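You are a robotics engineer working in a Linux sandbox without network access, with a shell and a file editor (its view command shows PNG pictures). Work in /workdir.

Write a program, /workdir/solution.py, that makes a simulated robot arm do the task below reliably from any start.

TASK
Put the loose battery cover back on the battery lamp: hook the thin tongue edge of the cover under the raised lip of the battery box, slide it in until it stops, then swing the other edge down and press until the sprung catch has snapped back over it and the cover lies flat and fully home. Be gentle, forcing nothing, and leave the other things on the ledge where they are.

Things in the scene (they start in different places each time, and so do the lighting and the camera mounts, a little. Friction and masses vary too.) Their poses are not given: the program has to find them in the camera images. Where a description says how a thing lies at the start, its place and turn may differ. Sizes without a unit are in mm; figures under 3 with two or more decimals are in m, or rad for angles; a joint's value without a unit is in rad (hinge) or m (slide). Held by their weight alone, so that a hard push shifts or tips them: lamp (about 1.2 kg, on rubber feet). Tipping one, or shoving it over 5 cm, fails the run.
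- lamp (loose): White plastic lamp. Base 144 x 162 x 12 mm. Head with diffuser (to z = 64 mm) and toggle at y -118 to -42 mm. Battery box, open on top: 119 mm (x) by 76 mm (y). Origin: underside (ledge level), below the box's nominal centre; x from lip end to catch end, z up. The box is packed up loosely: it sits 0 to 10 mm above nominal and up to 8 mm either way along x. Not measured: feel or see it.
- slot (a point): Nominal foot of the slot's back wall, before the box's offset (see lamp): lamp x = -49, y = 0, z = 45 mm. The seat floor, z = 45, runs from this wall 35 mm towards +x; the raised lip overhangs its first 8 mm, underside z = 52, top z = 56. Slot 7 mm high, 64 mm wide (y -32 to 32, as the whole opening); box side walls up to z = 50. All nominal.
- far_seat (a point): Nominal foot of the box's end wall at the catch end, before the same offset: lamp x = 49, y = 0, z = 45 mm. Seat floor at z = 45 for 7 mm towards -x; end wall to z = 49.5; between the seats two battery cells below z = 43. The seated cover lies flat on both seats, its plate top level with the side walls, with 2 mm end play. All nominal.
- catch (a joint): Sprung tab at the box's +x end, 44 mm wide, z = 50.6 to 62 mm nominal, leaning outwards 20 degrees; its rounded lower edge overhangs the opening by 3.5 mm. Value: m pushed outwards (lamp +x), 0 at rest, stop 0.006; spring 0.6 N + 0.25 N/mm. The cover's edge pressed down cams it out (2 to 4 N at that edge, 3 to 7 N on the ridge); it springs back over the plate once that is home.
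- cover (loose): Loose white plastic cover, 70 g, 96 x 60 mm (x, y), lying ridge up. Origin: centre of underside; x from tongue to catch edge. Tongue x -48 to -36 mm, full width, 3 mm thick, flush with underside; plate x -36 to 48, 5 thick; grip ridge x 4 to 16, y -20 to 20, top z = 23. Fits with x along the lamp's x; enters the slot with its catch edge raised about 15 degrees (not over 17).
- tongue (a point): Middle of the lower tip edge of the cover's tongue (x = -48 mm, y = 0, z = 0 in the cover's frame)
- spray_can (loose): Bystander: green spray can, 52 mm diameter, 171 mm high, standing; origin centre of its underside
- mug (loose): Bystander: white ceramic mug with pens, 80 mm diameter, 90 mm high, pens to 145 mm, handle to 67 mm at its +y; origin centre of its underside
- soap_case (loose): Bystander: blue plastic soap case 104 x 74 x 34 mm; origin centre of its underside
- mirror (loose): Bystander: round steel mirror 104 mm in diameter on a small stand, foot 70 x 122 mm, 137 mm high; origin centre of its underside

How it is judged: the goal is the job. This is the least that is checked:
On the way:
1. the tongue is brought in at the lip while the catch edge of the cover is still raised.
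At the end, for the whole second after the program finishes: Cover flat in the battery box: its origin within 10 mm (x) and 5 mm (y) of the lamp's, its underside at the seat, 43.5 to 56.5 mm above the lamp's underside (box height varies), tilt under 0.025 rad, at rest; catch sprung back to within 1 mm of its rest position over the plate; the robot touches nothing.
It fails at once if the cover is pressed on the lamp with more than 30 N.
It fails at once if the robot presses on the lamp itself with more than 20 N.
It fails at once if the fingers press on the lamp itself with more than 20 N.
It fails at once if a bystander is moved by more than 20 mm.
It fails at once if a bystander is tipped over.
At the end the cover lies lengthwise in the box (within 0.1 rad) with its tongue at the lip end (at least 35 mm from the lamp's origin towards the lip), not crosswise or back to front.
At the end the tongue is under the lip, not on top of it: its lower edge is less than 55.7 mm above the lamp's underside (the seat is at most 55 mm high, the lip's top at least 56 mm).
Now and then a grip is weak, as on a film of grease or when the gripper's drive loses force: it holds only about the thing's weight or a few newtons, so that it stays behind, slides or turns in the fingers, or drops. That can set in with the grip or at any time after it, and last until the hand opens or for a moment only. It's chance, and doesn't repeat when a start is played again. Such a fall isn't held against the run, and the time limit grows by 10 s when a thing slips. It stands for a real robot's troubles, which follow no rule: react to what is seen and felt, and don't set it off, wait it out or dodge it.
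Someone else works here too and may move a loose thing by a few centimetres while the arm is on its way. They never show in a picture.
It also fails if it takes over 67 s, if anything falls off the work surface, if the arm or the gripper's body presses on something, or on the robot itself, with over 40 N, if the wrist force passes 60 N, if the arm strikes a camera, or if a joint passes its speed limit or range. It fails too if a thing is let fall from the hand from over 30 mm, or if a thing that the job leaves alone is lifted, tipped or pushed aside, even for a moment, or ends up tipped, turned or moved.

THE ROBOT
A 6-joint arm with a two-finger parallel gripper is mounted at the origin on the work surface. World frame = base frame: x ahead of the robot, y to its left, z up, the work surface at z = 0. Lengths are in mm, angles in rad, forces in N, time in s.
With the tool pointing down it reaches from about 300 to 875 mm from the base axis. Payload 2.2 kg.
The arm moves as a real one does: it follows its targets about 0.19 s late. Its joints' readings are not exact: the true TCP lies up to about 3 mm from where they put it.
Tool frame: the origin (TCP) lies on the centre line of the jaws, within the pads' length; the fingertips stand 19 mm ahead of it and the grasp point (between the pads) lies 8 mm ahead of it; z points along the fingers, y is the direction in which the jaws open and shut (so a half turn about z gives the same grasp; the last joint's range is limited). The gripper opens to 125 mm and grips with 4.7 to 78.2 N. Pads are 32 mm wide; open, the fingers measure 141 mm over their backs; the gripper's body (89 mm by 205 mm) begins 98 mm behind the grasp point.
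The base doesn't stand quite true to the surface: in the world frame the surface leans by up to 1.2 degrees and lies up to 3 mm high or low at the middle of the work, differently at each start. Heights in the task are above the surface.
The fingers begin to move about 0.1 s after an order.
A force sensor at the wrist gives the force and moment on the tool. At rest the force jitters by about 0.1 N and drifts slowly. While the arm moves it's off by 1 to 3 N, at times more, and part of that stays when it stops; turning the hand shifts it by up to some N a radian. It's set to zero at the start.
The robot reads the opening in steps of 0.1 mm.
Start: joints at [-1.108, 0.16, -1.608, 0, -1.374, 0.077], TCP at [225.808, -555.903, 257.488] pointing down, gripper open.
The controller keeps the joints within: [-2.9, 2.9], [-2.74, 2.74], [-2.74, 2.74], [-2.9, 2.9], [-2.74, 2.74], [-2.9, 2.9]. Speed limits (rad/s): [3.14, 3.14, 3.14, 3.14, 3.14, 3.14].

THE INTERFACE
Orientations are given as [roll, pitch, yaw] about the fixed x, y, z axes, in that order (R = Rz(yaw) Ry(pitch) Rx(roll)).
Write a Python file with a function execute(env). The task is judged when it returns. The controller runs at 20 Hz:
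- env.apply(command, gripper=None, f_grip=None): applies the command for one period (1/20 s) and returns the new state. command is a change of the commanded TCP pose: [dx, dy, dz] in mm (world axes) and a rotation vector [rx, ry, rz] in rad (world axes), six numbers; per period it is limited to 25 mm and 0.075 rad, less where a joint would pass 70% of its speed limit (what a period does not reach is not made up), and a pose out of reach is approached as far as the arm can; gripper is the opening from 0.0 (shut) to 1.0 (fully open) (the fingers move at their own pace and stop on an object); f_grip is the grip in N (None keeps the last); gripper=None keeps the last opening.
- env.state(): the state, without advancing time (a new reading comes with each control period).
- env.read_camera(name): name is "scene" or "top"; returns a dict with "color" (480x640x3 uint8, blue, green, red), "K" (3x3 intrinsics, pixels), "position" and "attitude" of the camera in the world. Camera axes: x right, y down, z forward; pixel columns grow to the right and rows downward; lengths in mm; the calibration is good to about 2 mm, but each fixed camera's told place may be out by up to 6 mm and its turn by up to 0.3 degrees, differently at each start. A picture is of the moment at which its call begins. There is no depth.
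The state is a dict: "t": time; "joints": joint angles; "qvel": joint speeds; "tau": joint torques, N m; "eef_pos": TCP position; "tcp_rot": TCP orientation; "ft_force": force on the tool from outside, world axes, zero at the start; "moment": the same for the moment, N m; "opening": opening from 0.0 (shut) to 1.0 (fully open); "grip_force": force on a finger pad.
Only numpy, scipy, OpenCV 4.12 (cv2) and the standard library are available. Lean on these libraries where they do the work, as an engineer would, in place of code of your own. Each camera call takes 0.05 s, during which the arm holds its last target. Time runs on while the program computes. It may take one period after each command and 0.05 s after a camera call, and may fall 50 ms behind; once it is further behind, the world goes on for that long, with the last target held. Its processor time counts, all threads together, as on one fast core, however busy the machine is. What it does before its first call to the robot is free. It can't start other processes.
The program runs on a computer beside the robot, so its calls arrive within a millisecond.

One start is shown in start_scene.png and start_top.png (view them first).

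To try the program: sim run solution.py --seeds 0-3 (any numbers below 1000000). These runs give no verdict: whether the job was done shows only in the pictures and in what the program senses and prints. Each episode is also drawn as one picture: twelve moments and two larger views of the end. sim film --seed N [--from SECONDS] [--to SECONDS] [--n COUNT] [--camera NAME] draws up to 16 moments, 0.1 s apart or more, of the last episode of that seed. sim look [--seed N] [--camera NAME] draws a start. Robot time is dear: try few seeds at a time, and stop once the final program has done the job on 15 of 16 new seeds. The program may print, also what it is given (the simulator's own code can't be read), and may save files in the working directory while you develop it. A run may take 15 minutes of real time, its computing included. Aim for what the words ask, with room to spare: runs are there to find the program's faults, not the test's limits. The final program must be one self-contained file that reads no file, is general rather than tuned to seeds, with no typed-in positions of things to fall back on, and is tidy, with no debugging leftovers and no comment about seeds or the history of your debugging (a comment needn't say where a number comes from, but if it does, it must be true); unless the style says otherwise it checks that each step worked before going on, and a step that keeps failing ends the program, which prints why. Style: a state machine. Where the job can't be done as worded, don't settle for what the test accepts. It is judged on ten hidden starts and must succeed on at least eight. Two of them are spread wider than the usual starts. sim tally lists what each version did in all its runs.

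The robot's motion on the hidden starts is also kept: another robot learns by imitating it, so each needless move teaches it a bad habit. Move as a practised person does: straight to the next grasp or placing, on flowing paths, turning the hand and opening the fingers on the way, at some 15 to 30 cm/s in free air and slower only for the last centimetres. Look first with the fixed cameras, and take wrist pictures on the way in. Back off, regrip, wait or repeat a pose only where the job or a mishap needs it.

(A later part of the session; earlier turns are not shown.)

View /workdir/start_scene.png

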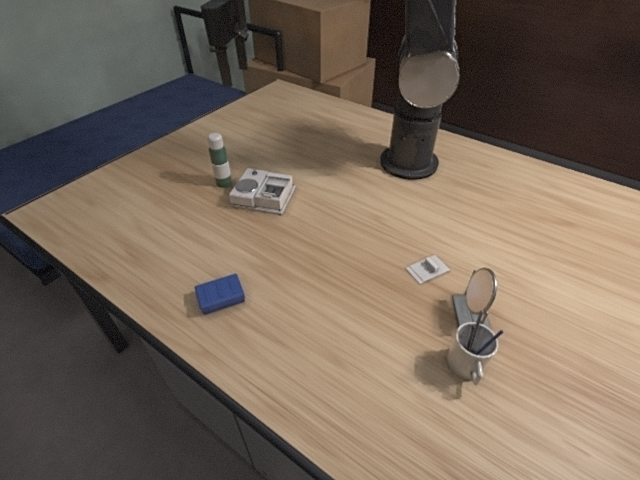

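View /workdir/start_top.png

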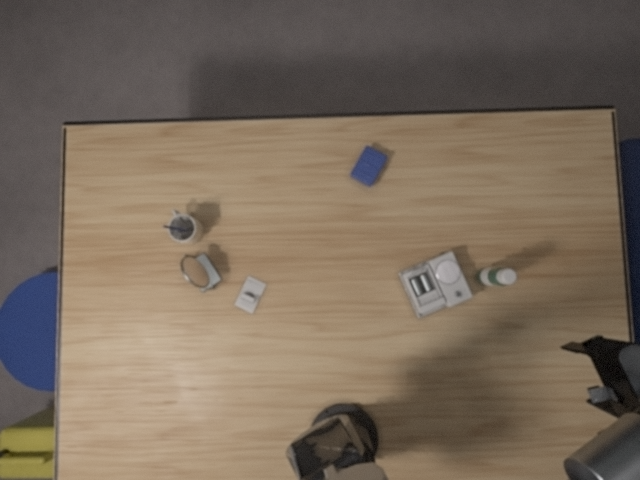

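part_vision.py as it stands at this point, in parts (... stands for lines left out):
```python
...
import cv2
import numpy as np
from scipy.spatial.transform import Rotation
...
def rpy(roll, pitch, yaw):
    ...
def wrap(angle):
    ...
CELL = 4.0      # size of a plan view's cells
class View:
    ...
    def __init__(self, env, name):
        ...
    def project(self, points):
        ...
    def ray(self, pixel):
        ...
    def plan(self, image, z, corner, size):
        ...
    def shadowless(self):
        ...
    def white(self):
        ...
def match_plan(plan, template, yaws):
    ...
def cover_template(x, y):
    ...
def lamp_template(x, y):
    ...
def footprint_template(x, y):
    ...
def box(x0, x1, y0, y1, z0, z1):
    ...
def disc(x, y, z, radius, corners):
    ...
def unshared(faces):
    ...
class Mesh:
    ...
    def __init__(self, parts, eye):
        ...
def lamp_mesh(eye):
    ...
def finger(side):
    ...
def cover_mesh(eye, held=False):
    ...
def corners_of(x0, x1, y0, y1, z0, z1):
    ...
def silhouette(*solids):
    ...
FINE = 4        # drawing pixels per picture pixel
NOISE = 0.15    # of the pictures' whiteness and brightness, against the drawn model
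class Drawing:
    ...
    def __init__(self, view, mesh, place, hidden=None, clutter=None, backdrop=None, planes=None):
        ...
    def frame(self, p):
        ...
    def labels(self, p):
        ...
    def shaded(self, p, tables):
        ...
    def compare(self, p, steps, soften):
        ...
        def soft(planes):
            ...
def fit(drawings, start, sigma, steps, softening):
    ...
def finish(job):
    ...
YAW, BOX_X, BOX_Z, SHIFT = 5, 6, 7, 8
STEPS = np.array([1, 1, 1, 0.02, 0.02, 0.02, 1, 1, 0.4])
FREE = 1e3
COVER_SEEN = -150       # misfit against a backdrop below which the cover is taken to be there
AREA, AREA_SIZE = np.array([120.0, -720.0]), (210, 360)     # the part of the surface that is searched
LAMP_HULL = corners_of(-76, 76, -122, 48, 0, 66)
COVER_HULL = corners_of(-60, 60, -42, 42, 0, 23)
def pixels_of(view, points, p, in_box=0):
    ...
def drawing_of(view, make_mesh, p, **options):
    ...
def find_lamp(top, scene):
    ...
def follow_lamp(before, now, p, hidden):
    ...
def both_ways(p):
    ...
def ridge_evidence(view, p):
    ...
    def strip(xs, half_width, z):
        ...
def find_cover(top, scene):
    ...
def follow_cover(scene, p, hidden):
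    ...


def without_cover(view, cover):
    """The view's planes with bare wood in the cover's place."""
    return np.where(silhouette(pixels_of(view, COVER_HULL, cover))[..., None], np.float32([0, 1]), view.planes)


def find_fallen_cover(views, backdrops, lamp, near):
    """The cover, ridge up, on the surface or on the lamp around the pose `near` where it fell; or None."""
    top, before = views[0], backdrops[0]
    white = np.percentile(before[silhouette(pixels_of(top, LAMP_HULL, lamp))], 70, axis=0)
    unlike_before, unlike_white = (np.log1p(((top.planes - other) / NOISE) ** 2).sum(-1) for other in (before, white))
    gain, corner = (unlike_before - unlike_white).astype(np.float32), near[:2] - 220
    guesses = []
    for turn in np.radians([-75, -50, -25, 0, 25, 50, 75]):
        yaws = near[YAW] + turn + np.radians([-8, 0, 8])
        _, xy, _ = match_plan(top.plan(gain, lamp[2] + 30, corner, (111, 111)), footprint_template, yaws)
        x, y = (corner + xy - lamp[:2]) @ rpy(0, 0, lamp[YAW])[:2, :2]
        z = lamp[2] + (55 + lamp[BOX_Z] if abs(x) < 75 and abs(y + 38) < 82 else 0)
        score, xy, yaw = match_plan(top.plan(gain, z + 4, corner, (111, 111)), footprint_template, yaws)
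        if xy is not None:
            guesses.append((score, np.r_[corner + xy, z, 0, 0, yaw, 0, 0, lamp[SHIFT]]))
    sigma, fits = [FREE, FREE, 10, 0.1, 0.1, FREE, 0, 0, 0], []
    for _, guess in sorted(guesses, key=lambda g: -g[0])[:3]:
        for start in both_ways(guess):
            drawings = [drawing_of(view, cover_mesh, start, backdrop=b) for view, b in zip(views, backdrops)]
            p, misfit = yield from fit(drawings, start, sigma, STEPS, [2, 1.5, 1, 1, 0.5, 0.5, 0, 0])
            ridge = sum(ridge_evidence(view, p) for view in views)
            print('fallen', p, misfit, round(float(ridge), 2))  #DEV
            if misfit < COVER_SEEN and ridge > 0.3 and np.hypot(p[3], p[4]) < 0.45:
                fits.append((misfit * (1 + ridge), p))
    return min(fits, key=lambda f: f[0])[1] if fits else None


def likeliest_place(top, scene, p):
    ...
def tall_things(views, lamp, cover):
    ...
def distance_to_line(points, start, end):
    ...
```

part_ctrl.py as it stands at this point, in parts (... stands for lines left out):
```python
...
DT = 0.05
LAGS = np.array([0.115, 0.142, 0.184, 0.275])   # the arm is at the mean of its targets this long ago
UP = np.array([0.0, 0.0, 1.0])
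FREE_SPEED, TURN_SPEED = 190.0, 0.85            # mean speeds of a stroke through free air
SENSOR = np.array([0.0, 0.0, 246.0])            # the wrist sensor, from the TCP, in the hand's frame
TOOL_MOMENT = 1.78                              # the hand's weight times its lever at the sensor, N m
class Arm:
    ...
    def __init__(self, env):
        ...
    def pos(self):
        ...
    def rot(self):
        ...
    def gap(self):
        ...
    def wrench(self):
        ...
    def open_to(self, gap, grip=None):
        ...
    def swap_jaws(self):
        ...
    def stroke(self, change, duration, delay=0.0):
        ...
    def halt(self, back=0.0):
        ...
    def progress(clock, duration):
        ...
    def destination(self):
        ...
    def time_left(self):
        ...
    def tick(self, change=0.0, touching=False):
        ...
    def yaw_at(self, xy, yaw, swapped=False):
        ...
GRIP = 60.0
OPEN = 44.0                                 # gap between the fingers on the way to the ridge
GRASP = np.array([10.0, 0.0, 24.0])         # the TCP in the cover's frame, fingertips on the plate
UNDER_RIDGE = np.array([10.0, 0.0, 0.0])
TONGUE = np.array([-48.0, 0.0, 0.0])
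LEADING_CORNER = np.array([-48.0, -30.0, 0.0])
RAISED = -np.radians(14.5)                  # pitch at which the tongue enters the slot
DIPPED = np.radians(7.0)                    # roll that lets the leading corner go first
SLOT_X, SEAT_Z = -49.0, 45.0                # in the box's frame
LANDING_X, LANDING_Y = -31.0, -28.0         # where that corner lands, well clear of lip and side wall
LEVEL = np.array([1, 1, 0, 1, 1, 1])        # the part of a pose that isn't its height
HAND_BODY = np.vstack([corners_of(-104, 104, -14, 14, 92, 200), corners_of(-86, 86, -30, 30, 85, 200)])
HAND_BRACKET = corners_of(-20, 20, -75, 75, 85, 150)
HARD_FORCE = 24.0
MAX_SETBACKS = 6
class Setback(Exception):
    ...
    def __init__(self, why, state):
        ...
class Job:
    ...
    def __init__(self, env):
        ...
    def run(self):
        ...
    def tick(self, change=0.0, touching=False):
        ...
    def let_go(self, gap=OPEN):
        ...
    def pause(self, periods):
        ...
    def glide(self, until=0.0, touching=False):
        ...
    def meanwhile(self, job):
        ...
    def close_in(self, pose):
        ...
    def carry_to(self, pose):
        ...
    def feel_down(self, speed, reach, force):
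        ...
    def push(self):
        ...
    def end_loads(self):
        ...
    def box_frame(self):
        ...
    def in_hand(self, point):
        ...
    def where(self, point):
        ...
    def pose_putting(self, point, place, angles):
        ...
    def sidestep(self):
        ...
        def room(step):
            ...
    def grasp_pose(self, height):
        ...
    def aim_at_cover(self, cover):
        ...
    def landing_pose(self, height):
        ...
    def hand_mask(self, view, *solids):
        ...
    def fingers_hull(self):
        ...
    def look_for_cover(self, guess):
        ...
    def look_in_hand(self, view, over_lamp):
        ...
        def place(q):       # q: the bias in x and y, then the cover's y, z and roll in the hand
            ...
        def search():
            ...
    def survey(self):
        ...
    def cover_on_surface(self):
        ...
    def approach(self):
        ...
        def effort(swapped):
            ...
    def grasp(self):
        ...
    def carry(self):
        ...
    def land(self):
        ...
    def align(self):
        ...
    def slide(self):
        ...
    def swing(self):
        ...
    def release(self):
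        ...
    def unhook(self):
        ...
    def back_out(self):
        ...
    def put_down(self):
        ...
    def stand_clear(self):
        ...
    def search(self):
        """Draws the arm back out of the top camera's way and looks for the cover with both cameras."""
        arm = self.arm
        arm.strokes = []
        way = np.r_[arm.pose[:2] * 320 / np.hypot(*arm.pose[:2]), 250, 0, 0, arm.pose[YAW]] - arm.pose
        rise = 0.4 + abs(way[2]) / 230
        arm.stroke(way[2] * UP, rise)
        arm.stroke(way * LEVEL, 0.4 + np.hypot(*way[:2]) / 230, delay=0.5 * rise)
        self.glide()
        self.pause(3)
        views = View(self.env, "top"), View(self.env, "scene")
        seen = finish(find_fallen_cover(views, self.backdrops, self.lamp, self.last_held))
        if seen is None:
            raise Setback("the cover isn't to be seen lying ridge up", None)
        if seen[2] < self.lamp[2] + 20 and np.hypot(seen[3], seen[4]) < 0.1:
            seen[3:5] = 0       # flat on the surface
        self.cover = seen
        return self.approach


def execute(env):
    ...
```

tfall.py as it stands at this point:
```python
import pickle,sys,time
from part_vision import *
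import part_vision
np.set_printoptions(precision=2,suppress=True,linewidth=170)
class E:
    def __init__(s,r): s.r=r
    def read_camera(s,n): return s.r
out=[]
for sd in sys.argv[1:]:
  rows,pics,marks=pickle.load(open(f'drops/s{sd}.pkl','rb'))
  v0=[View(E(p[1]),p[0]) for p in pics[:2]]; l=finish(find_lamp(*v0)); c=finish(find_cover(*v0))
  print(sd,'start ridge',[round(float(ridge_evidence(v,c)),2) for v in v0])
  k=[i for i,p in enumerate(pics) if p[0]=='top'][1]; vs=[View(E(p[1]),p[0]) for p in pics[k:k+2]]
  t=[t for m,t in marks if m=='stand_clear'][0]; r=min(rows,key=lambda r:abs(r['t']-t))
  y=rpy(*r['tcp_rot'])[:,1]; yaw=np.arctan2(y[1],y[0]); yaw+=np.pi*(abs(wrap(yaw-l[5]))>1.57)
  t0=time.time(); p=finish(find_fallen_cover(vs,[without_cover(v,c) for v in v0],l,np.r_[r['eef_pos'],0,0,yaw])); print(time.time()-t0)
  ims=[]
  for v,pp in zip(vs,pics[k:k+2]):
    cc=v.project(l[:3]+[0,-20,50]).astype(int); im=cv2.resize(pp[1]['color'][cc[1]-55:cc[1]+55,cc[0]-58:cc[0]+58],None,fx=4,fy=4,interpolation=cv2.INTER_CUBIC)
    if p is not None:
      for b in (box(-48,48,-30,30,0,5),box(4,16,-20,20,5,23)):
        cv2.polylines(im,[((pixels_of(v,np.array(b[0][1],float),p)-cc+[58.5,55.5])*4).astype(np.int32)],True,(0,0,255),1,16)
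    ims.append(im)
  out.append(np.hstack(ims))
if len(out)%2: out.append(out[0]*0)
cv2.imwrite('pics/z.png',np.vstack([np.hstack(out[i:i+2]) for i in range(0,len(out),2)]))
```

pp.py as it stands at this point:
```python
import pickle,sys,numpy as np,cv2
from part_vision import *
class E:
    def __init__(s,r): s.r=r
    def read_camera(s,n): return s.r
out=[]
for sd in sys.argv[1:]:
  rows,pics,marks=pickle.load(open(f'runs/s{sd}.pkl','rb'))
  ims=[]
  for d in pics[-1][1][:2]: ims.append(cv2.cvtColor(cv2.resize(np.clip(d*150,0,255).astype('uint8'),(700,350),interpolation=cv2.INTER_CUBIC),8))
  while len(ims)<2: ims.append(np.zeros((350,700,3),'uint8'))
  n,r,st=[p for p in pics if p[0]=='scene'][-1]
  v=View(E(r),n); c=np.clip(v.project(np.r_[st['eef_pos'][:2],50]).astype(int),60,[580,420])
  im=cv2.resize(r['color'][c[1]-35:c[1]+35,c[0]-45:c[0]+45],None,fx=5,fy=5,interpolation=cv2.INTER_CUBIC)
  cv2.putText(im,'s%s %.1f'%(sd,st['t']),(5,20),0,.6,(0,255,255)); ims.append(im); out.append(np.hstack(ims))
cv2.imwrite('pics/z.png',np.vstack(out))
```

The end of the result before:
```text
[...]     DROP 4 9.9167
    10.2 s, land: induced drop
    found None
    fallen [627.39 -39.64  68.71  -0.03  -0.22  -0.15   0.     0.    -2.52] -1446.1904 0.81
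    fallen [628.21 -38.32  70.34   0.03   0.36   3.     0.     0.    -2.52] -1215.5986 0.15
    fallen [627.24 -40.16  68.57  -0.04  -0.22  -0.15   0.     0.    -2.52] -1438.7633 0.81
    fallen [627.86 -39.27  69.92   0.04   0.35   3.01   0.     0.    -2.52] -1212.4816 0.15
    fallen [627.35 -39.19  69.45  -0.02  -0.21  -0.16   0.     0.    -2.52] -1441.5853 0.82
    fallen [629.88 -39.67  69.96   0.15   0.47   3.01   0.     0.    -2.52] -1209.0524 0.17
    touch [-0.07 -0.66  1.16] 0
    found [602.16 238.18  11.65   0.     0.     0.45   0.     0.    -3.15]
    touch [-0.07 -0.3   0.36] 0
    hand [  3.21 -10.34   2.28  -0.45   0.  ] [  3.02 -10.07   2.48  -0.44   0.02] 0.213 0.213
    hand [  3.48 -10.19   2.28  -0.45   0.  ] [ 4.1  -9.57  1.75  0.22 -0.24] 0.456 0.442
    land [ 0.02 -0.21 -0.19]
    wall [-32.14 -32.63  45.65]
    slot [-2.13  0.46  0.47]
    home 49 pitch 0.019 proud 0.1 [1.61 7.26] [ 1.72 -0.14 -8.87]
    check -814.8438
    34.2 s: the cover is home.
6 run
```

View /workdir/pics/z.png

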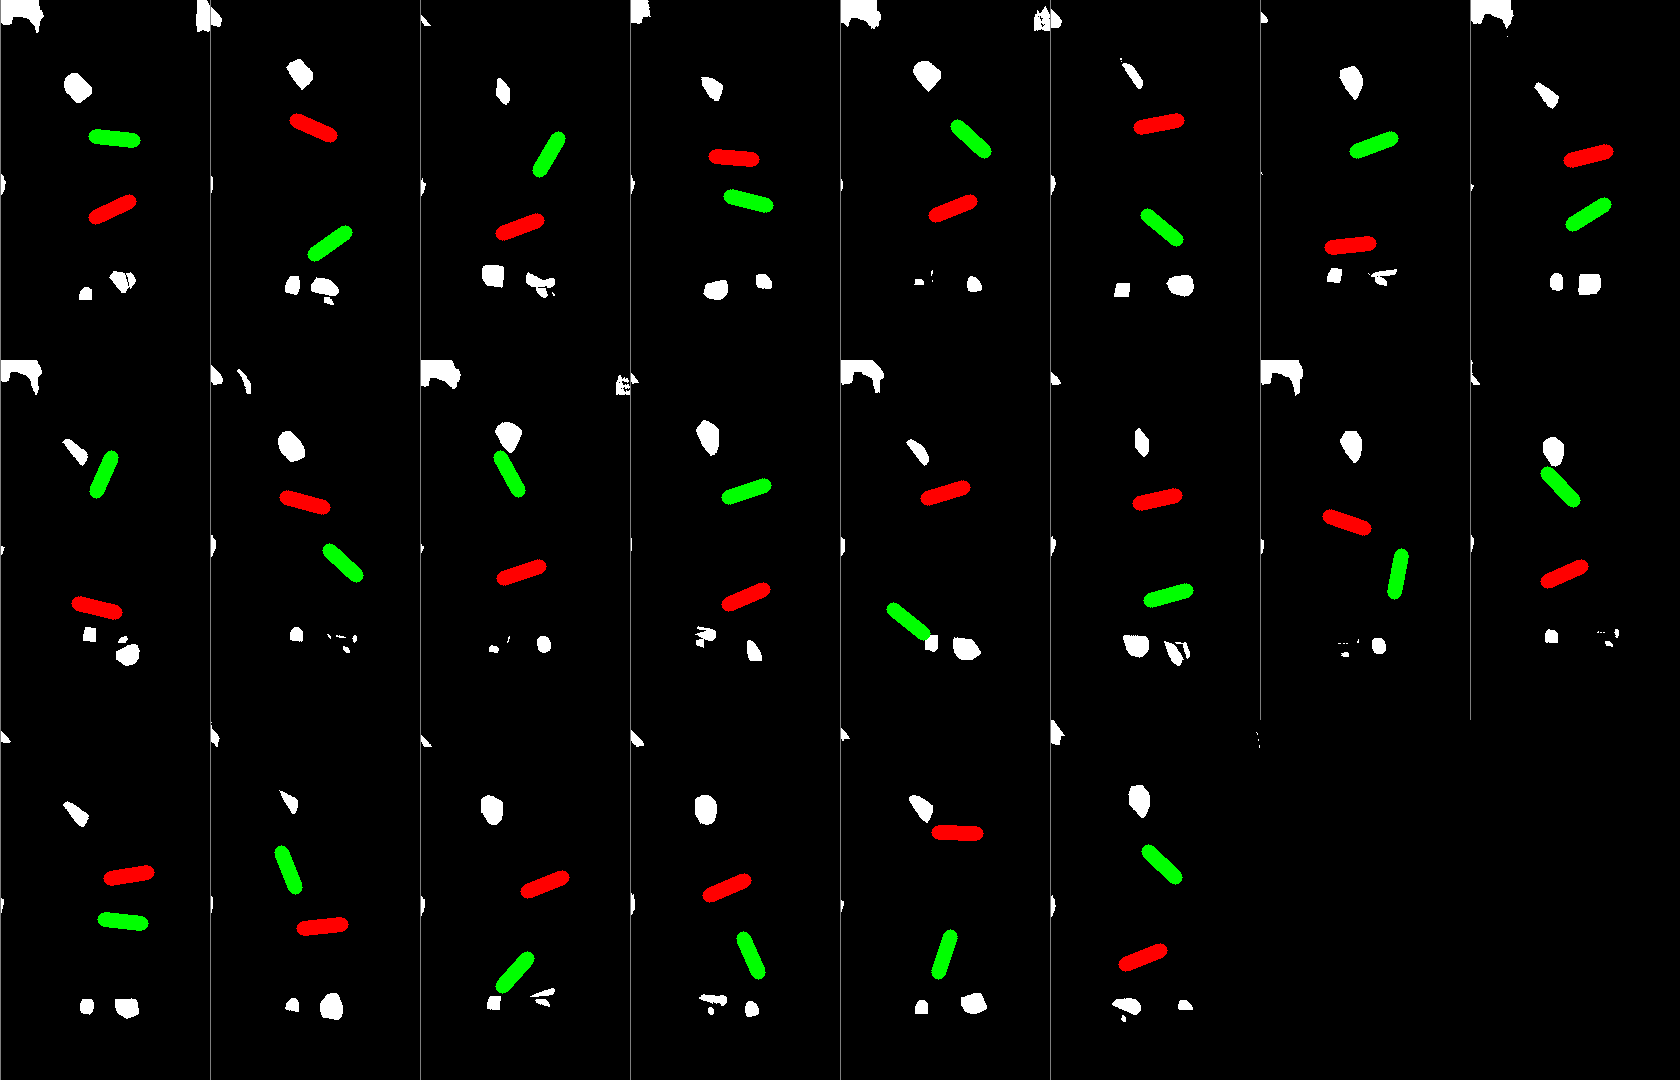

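```bash
cd /workdir; python3 - <<'E'
s=open('part_vision.py').read()
s=s.replace("def find_fallen_cover(views, backdrops, lamp, near):","def find_fallen_cover(views, backdrops, lamp, near, arm_mask):")
s=s.replace("gain, corner = (unlike_before - unlike_white).astype(np.float32), near[:2] - 220","gain, corner = ((unlike_before - unlike_white) * ~arm_mask).astype(np.float32), near[:2] - 220")
open('part_vision.py','w').write(s)
s=open('part_ctrl.py').read()
s=s.replace("        seen = finish(find_fallen_cover(views, self.backdrops, self.lamp, self.last_held))","""        wrist, shoulder = corners_of(-110, 110, -110, 110, 85, 480) + arm.pos, corners_of(-90, 90, -90, 90, 0, 750)
        arm_mask = silhouette(views[0].project(np.vstack([wrist, shoulder])))
        seen = finish(find_fallen_cover(views, self.backdrops, self.lamp, self.last_held, arm_mask))""")
open('part_ctrl.py','w').write(s)
s=open('tfall.py').read()
s=s.replace("np.r_[r['eef_pos'],0,0,yaw]))","np.r_[r['eef_pos'],0,0,yaw],am))").replace("  t0=time","  am=silhouette(vs[0].project(np.vstack([corners_of(-110,110,-110,110,85,480)+pics[k][2]['eef_pos'],corners_of(-90,90,-90,90,0,750)])))\n  t0=time")
s=s.replace("    cc=v.project","    if v.name=='top': pp[1]['color'][am]//=2\n    cc=v.project").replace("pics/z.png","pics/f.png")
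open('tfall.py','w').write(s)
E
cp runs/s{27,28,29,30,31,32}.pkl drops/; OPENBLAS_NUM_THREADS=1 python3 tfall.py 27 30 17 28 29 15| grep -v fallen; python3 pp.py 27 28 29 31 32
```

View /workdir/pics/f.png

View /workdir/pics/z.png

```text
27 start ridge [0.65, 0.77]
0.634225606918335
30 start ridge [0.55, 0.49]
0.573585033416748
17 start ridge [0.35, 0.1]
0.551276445388794
28 start ridge [0.24, 0.46]
0.6414706707000732
29 start ridge [0.46, 0.36]
0.6294445991516113
15 start ridge [0.43, 0.31]
0.46293067932128906
```

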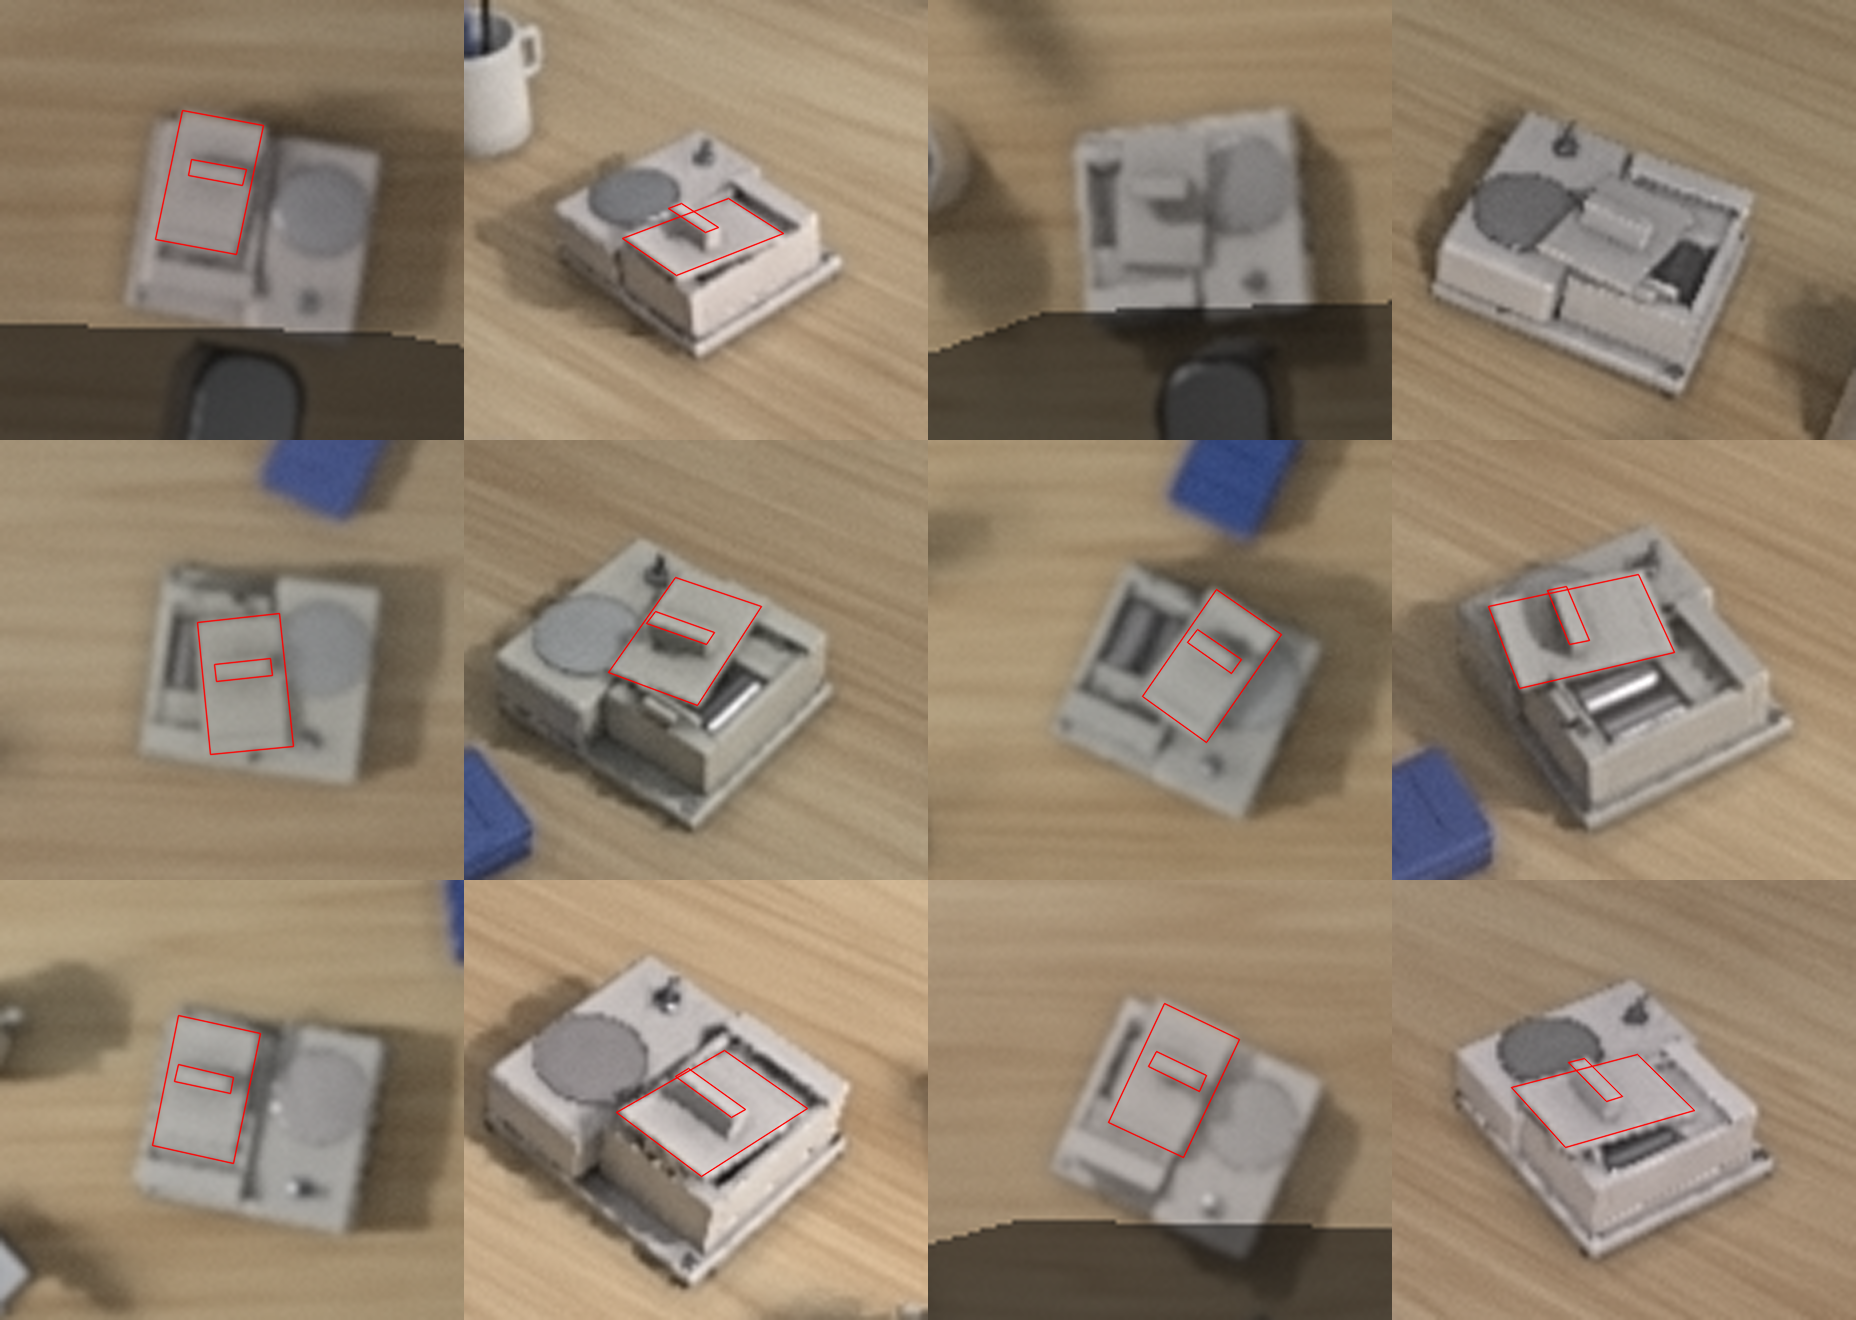

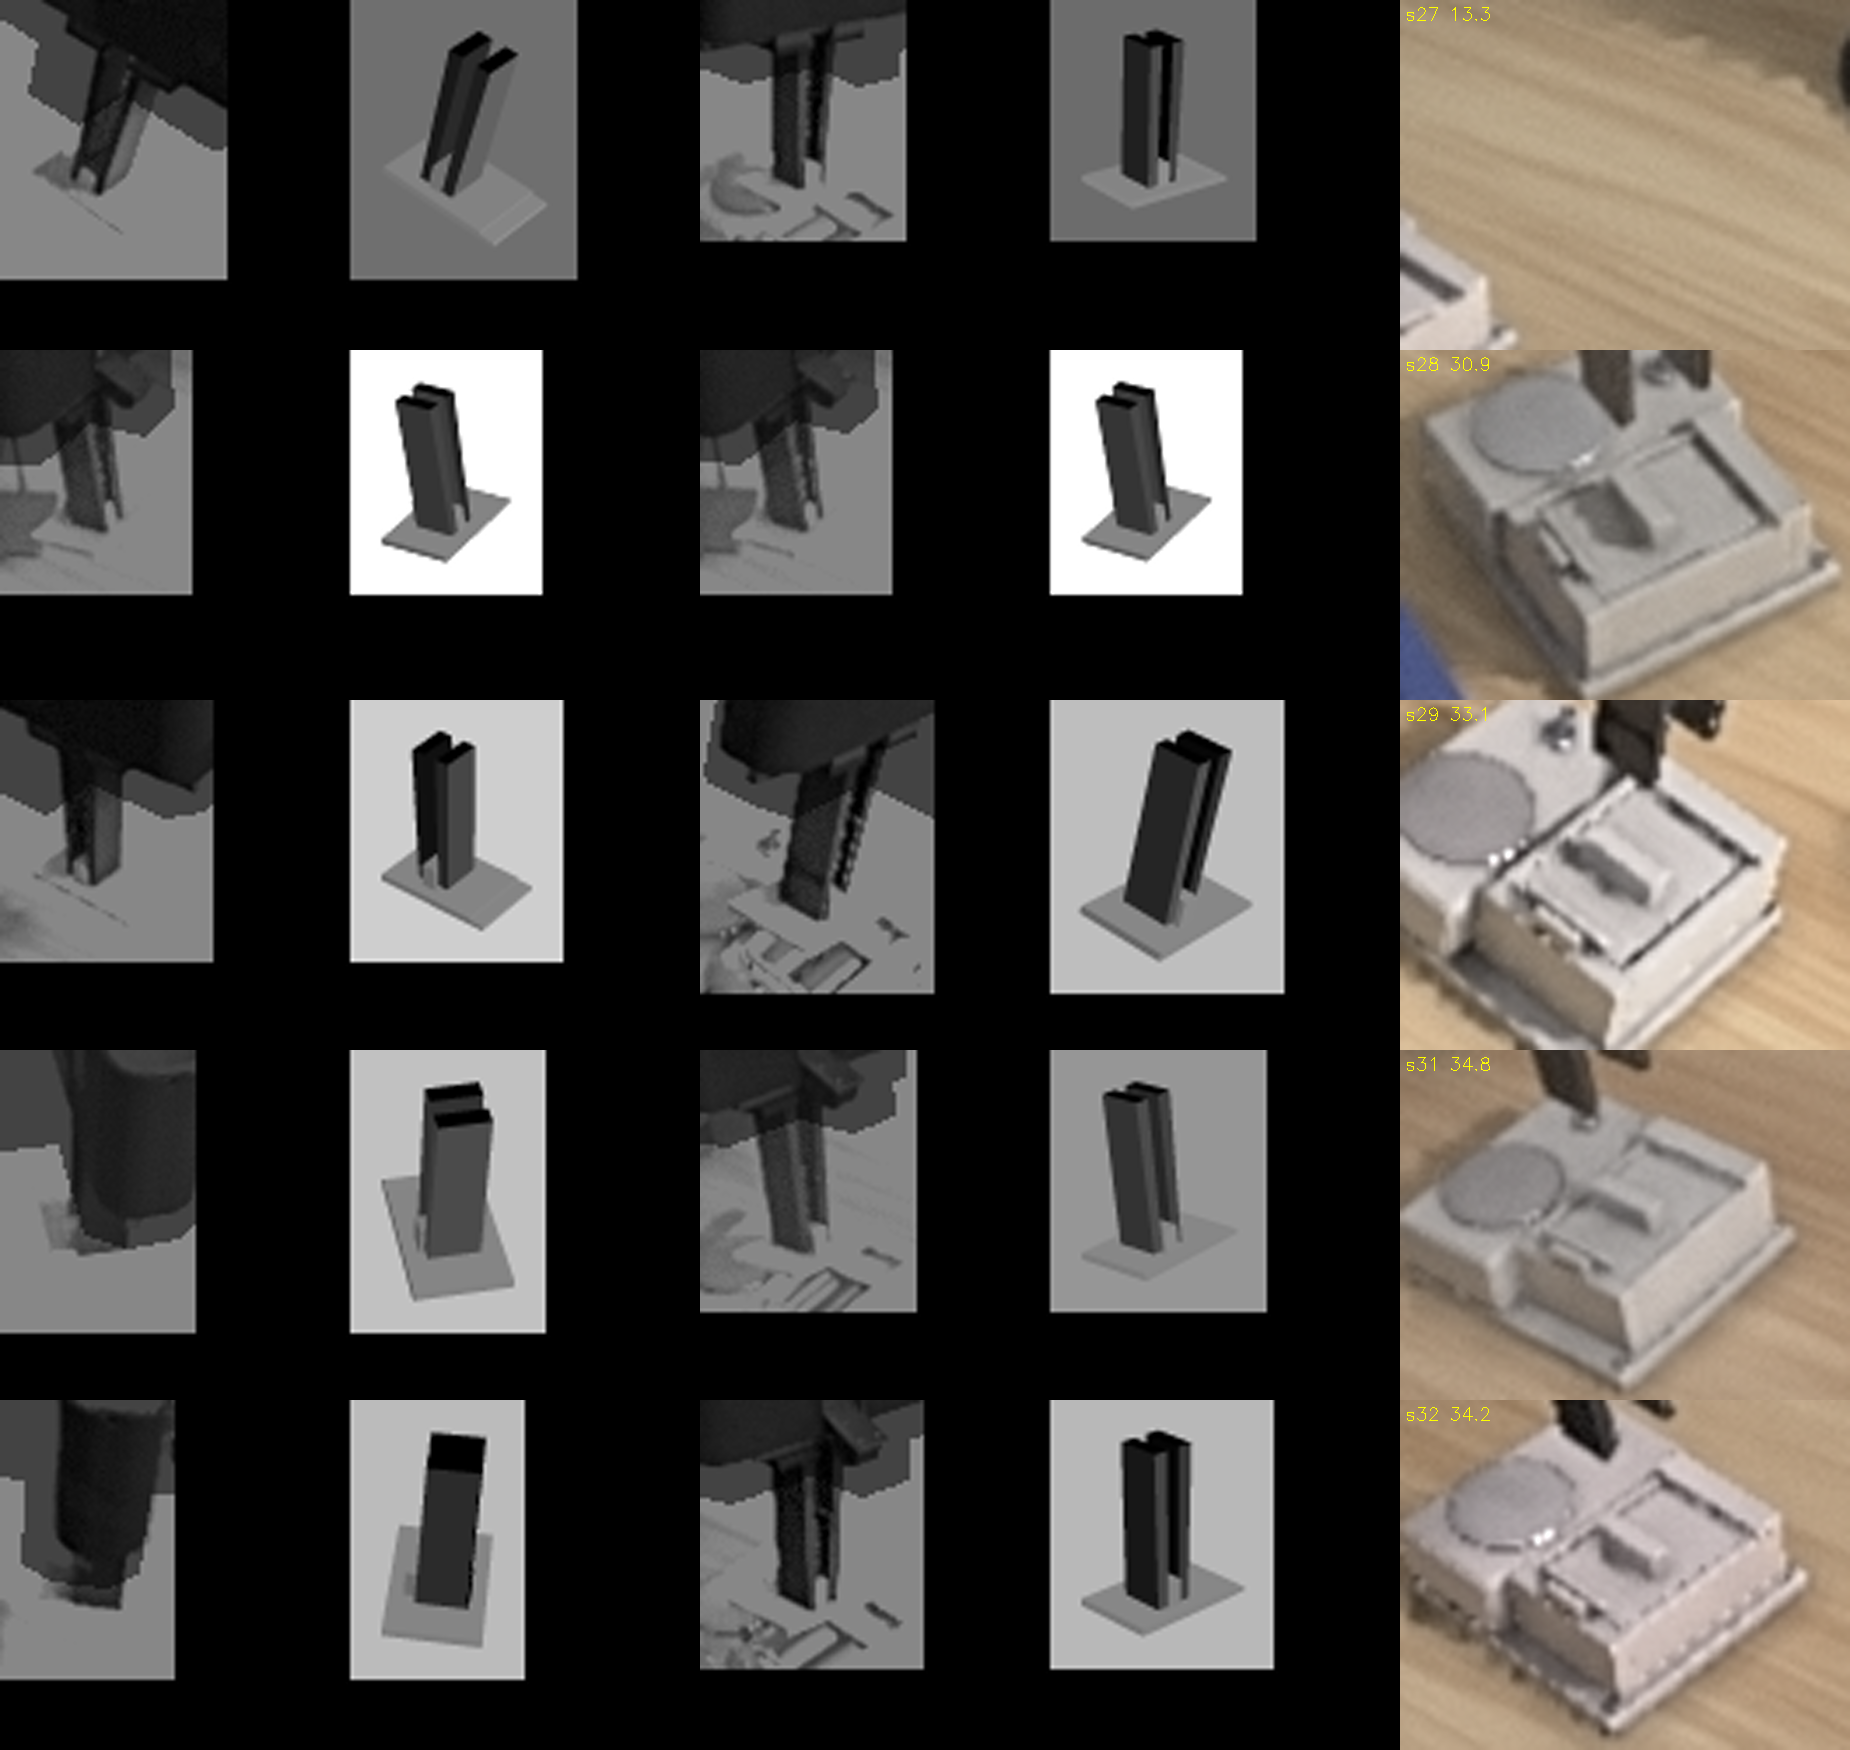

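```bash
cd /workdir; OPENBLAS_NUM_THREADS=1 python3 tfall.py 30; python3 - <<'E'
import pickle,cv2,numpy as np
rows,pics,marks=pickle.load(open('drops/s30.pkl','rb'))
k=[i for i,p in enumerate(pics) if p[0]=='top'][1]
cv2.imwrite('pics/z.png',np.hstack([pics[0][1]['color'],pics[k][1]['color']]))
E
```

View /workdir/pics/z.png

```text
30 start ridge [0.55, 0.49]
fallen [427.92 266.39  35.23   0.06  -0.    -0.06   0.     0.     1.51] -1372.5339 -0.03
fallen [435.35 265.83  41.45   0.04  -0.13   3.13   0.     0.     1.51] -1231.7516 -0.51
fallen [428.69 266.07  35.77   0.07   0.02   0.01   0.     0.     1.51] -1354.6624 0.05
fallen [435.79 265.94  39.98  -0.04  -0.2    3.17   0.     0.     1.51] -1221.7991 0.1
fallen [427.79 267.79  41.03   0.08  -0.12  -0.07   0.     0.     1.51] -1378.9302 -0.56
fallen [435.85 265.97  38.76  -0.14  -0.07   3.05   0.     0.     1.51] -1259.3176 -0.42
0.5146212577819824
```

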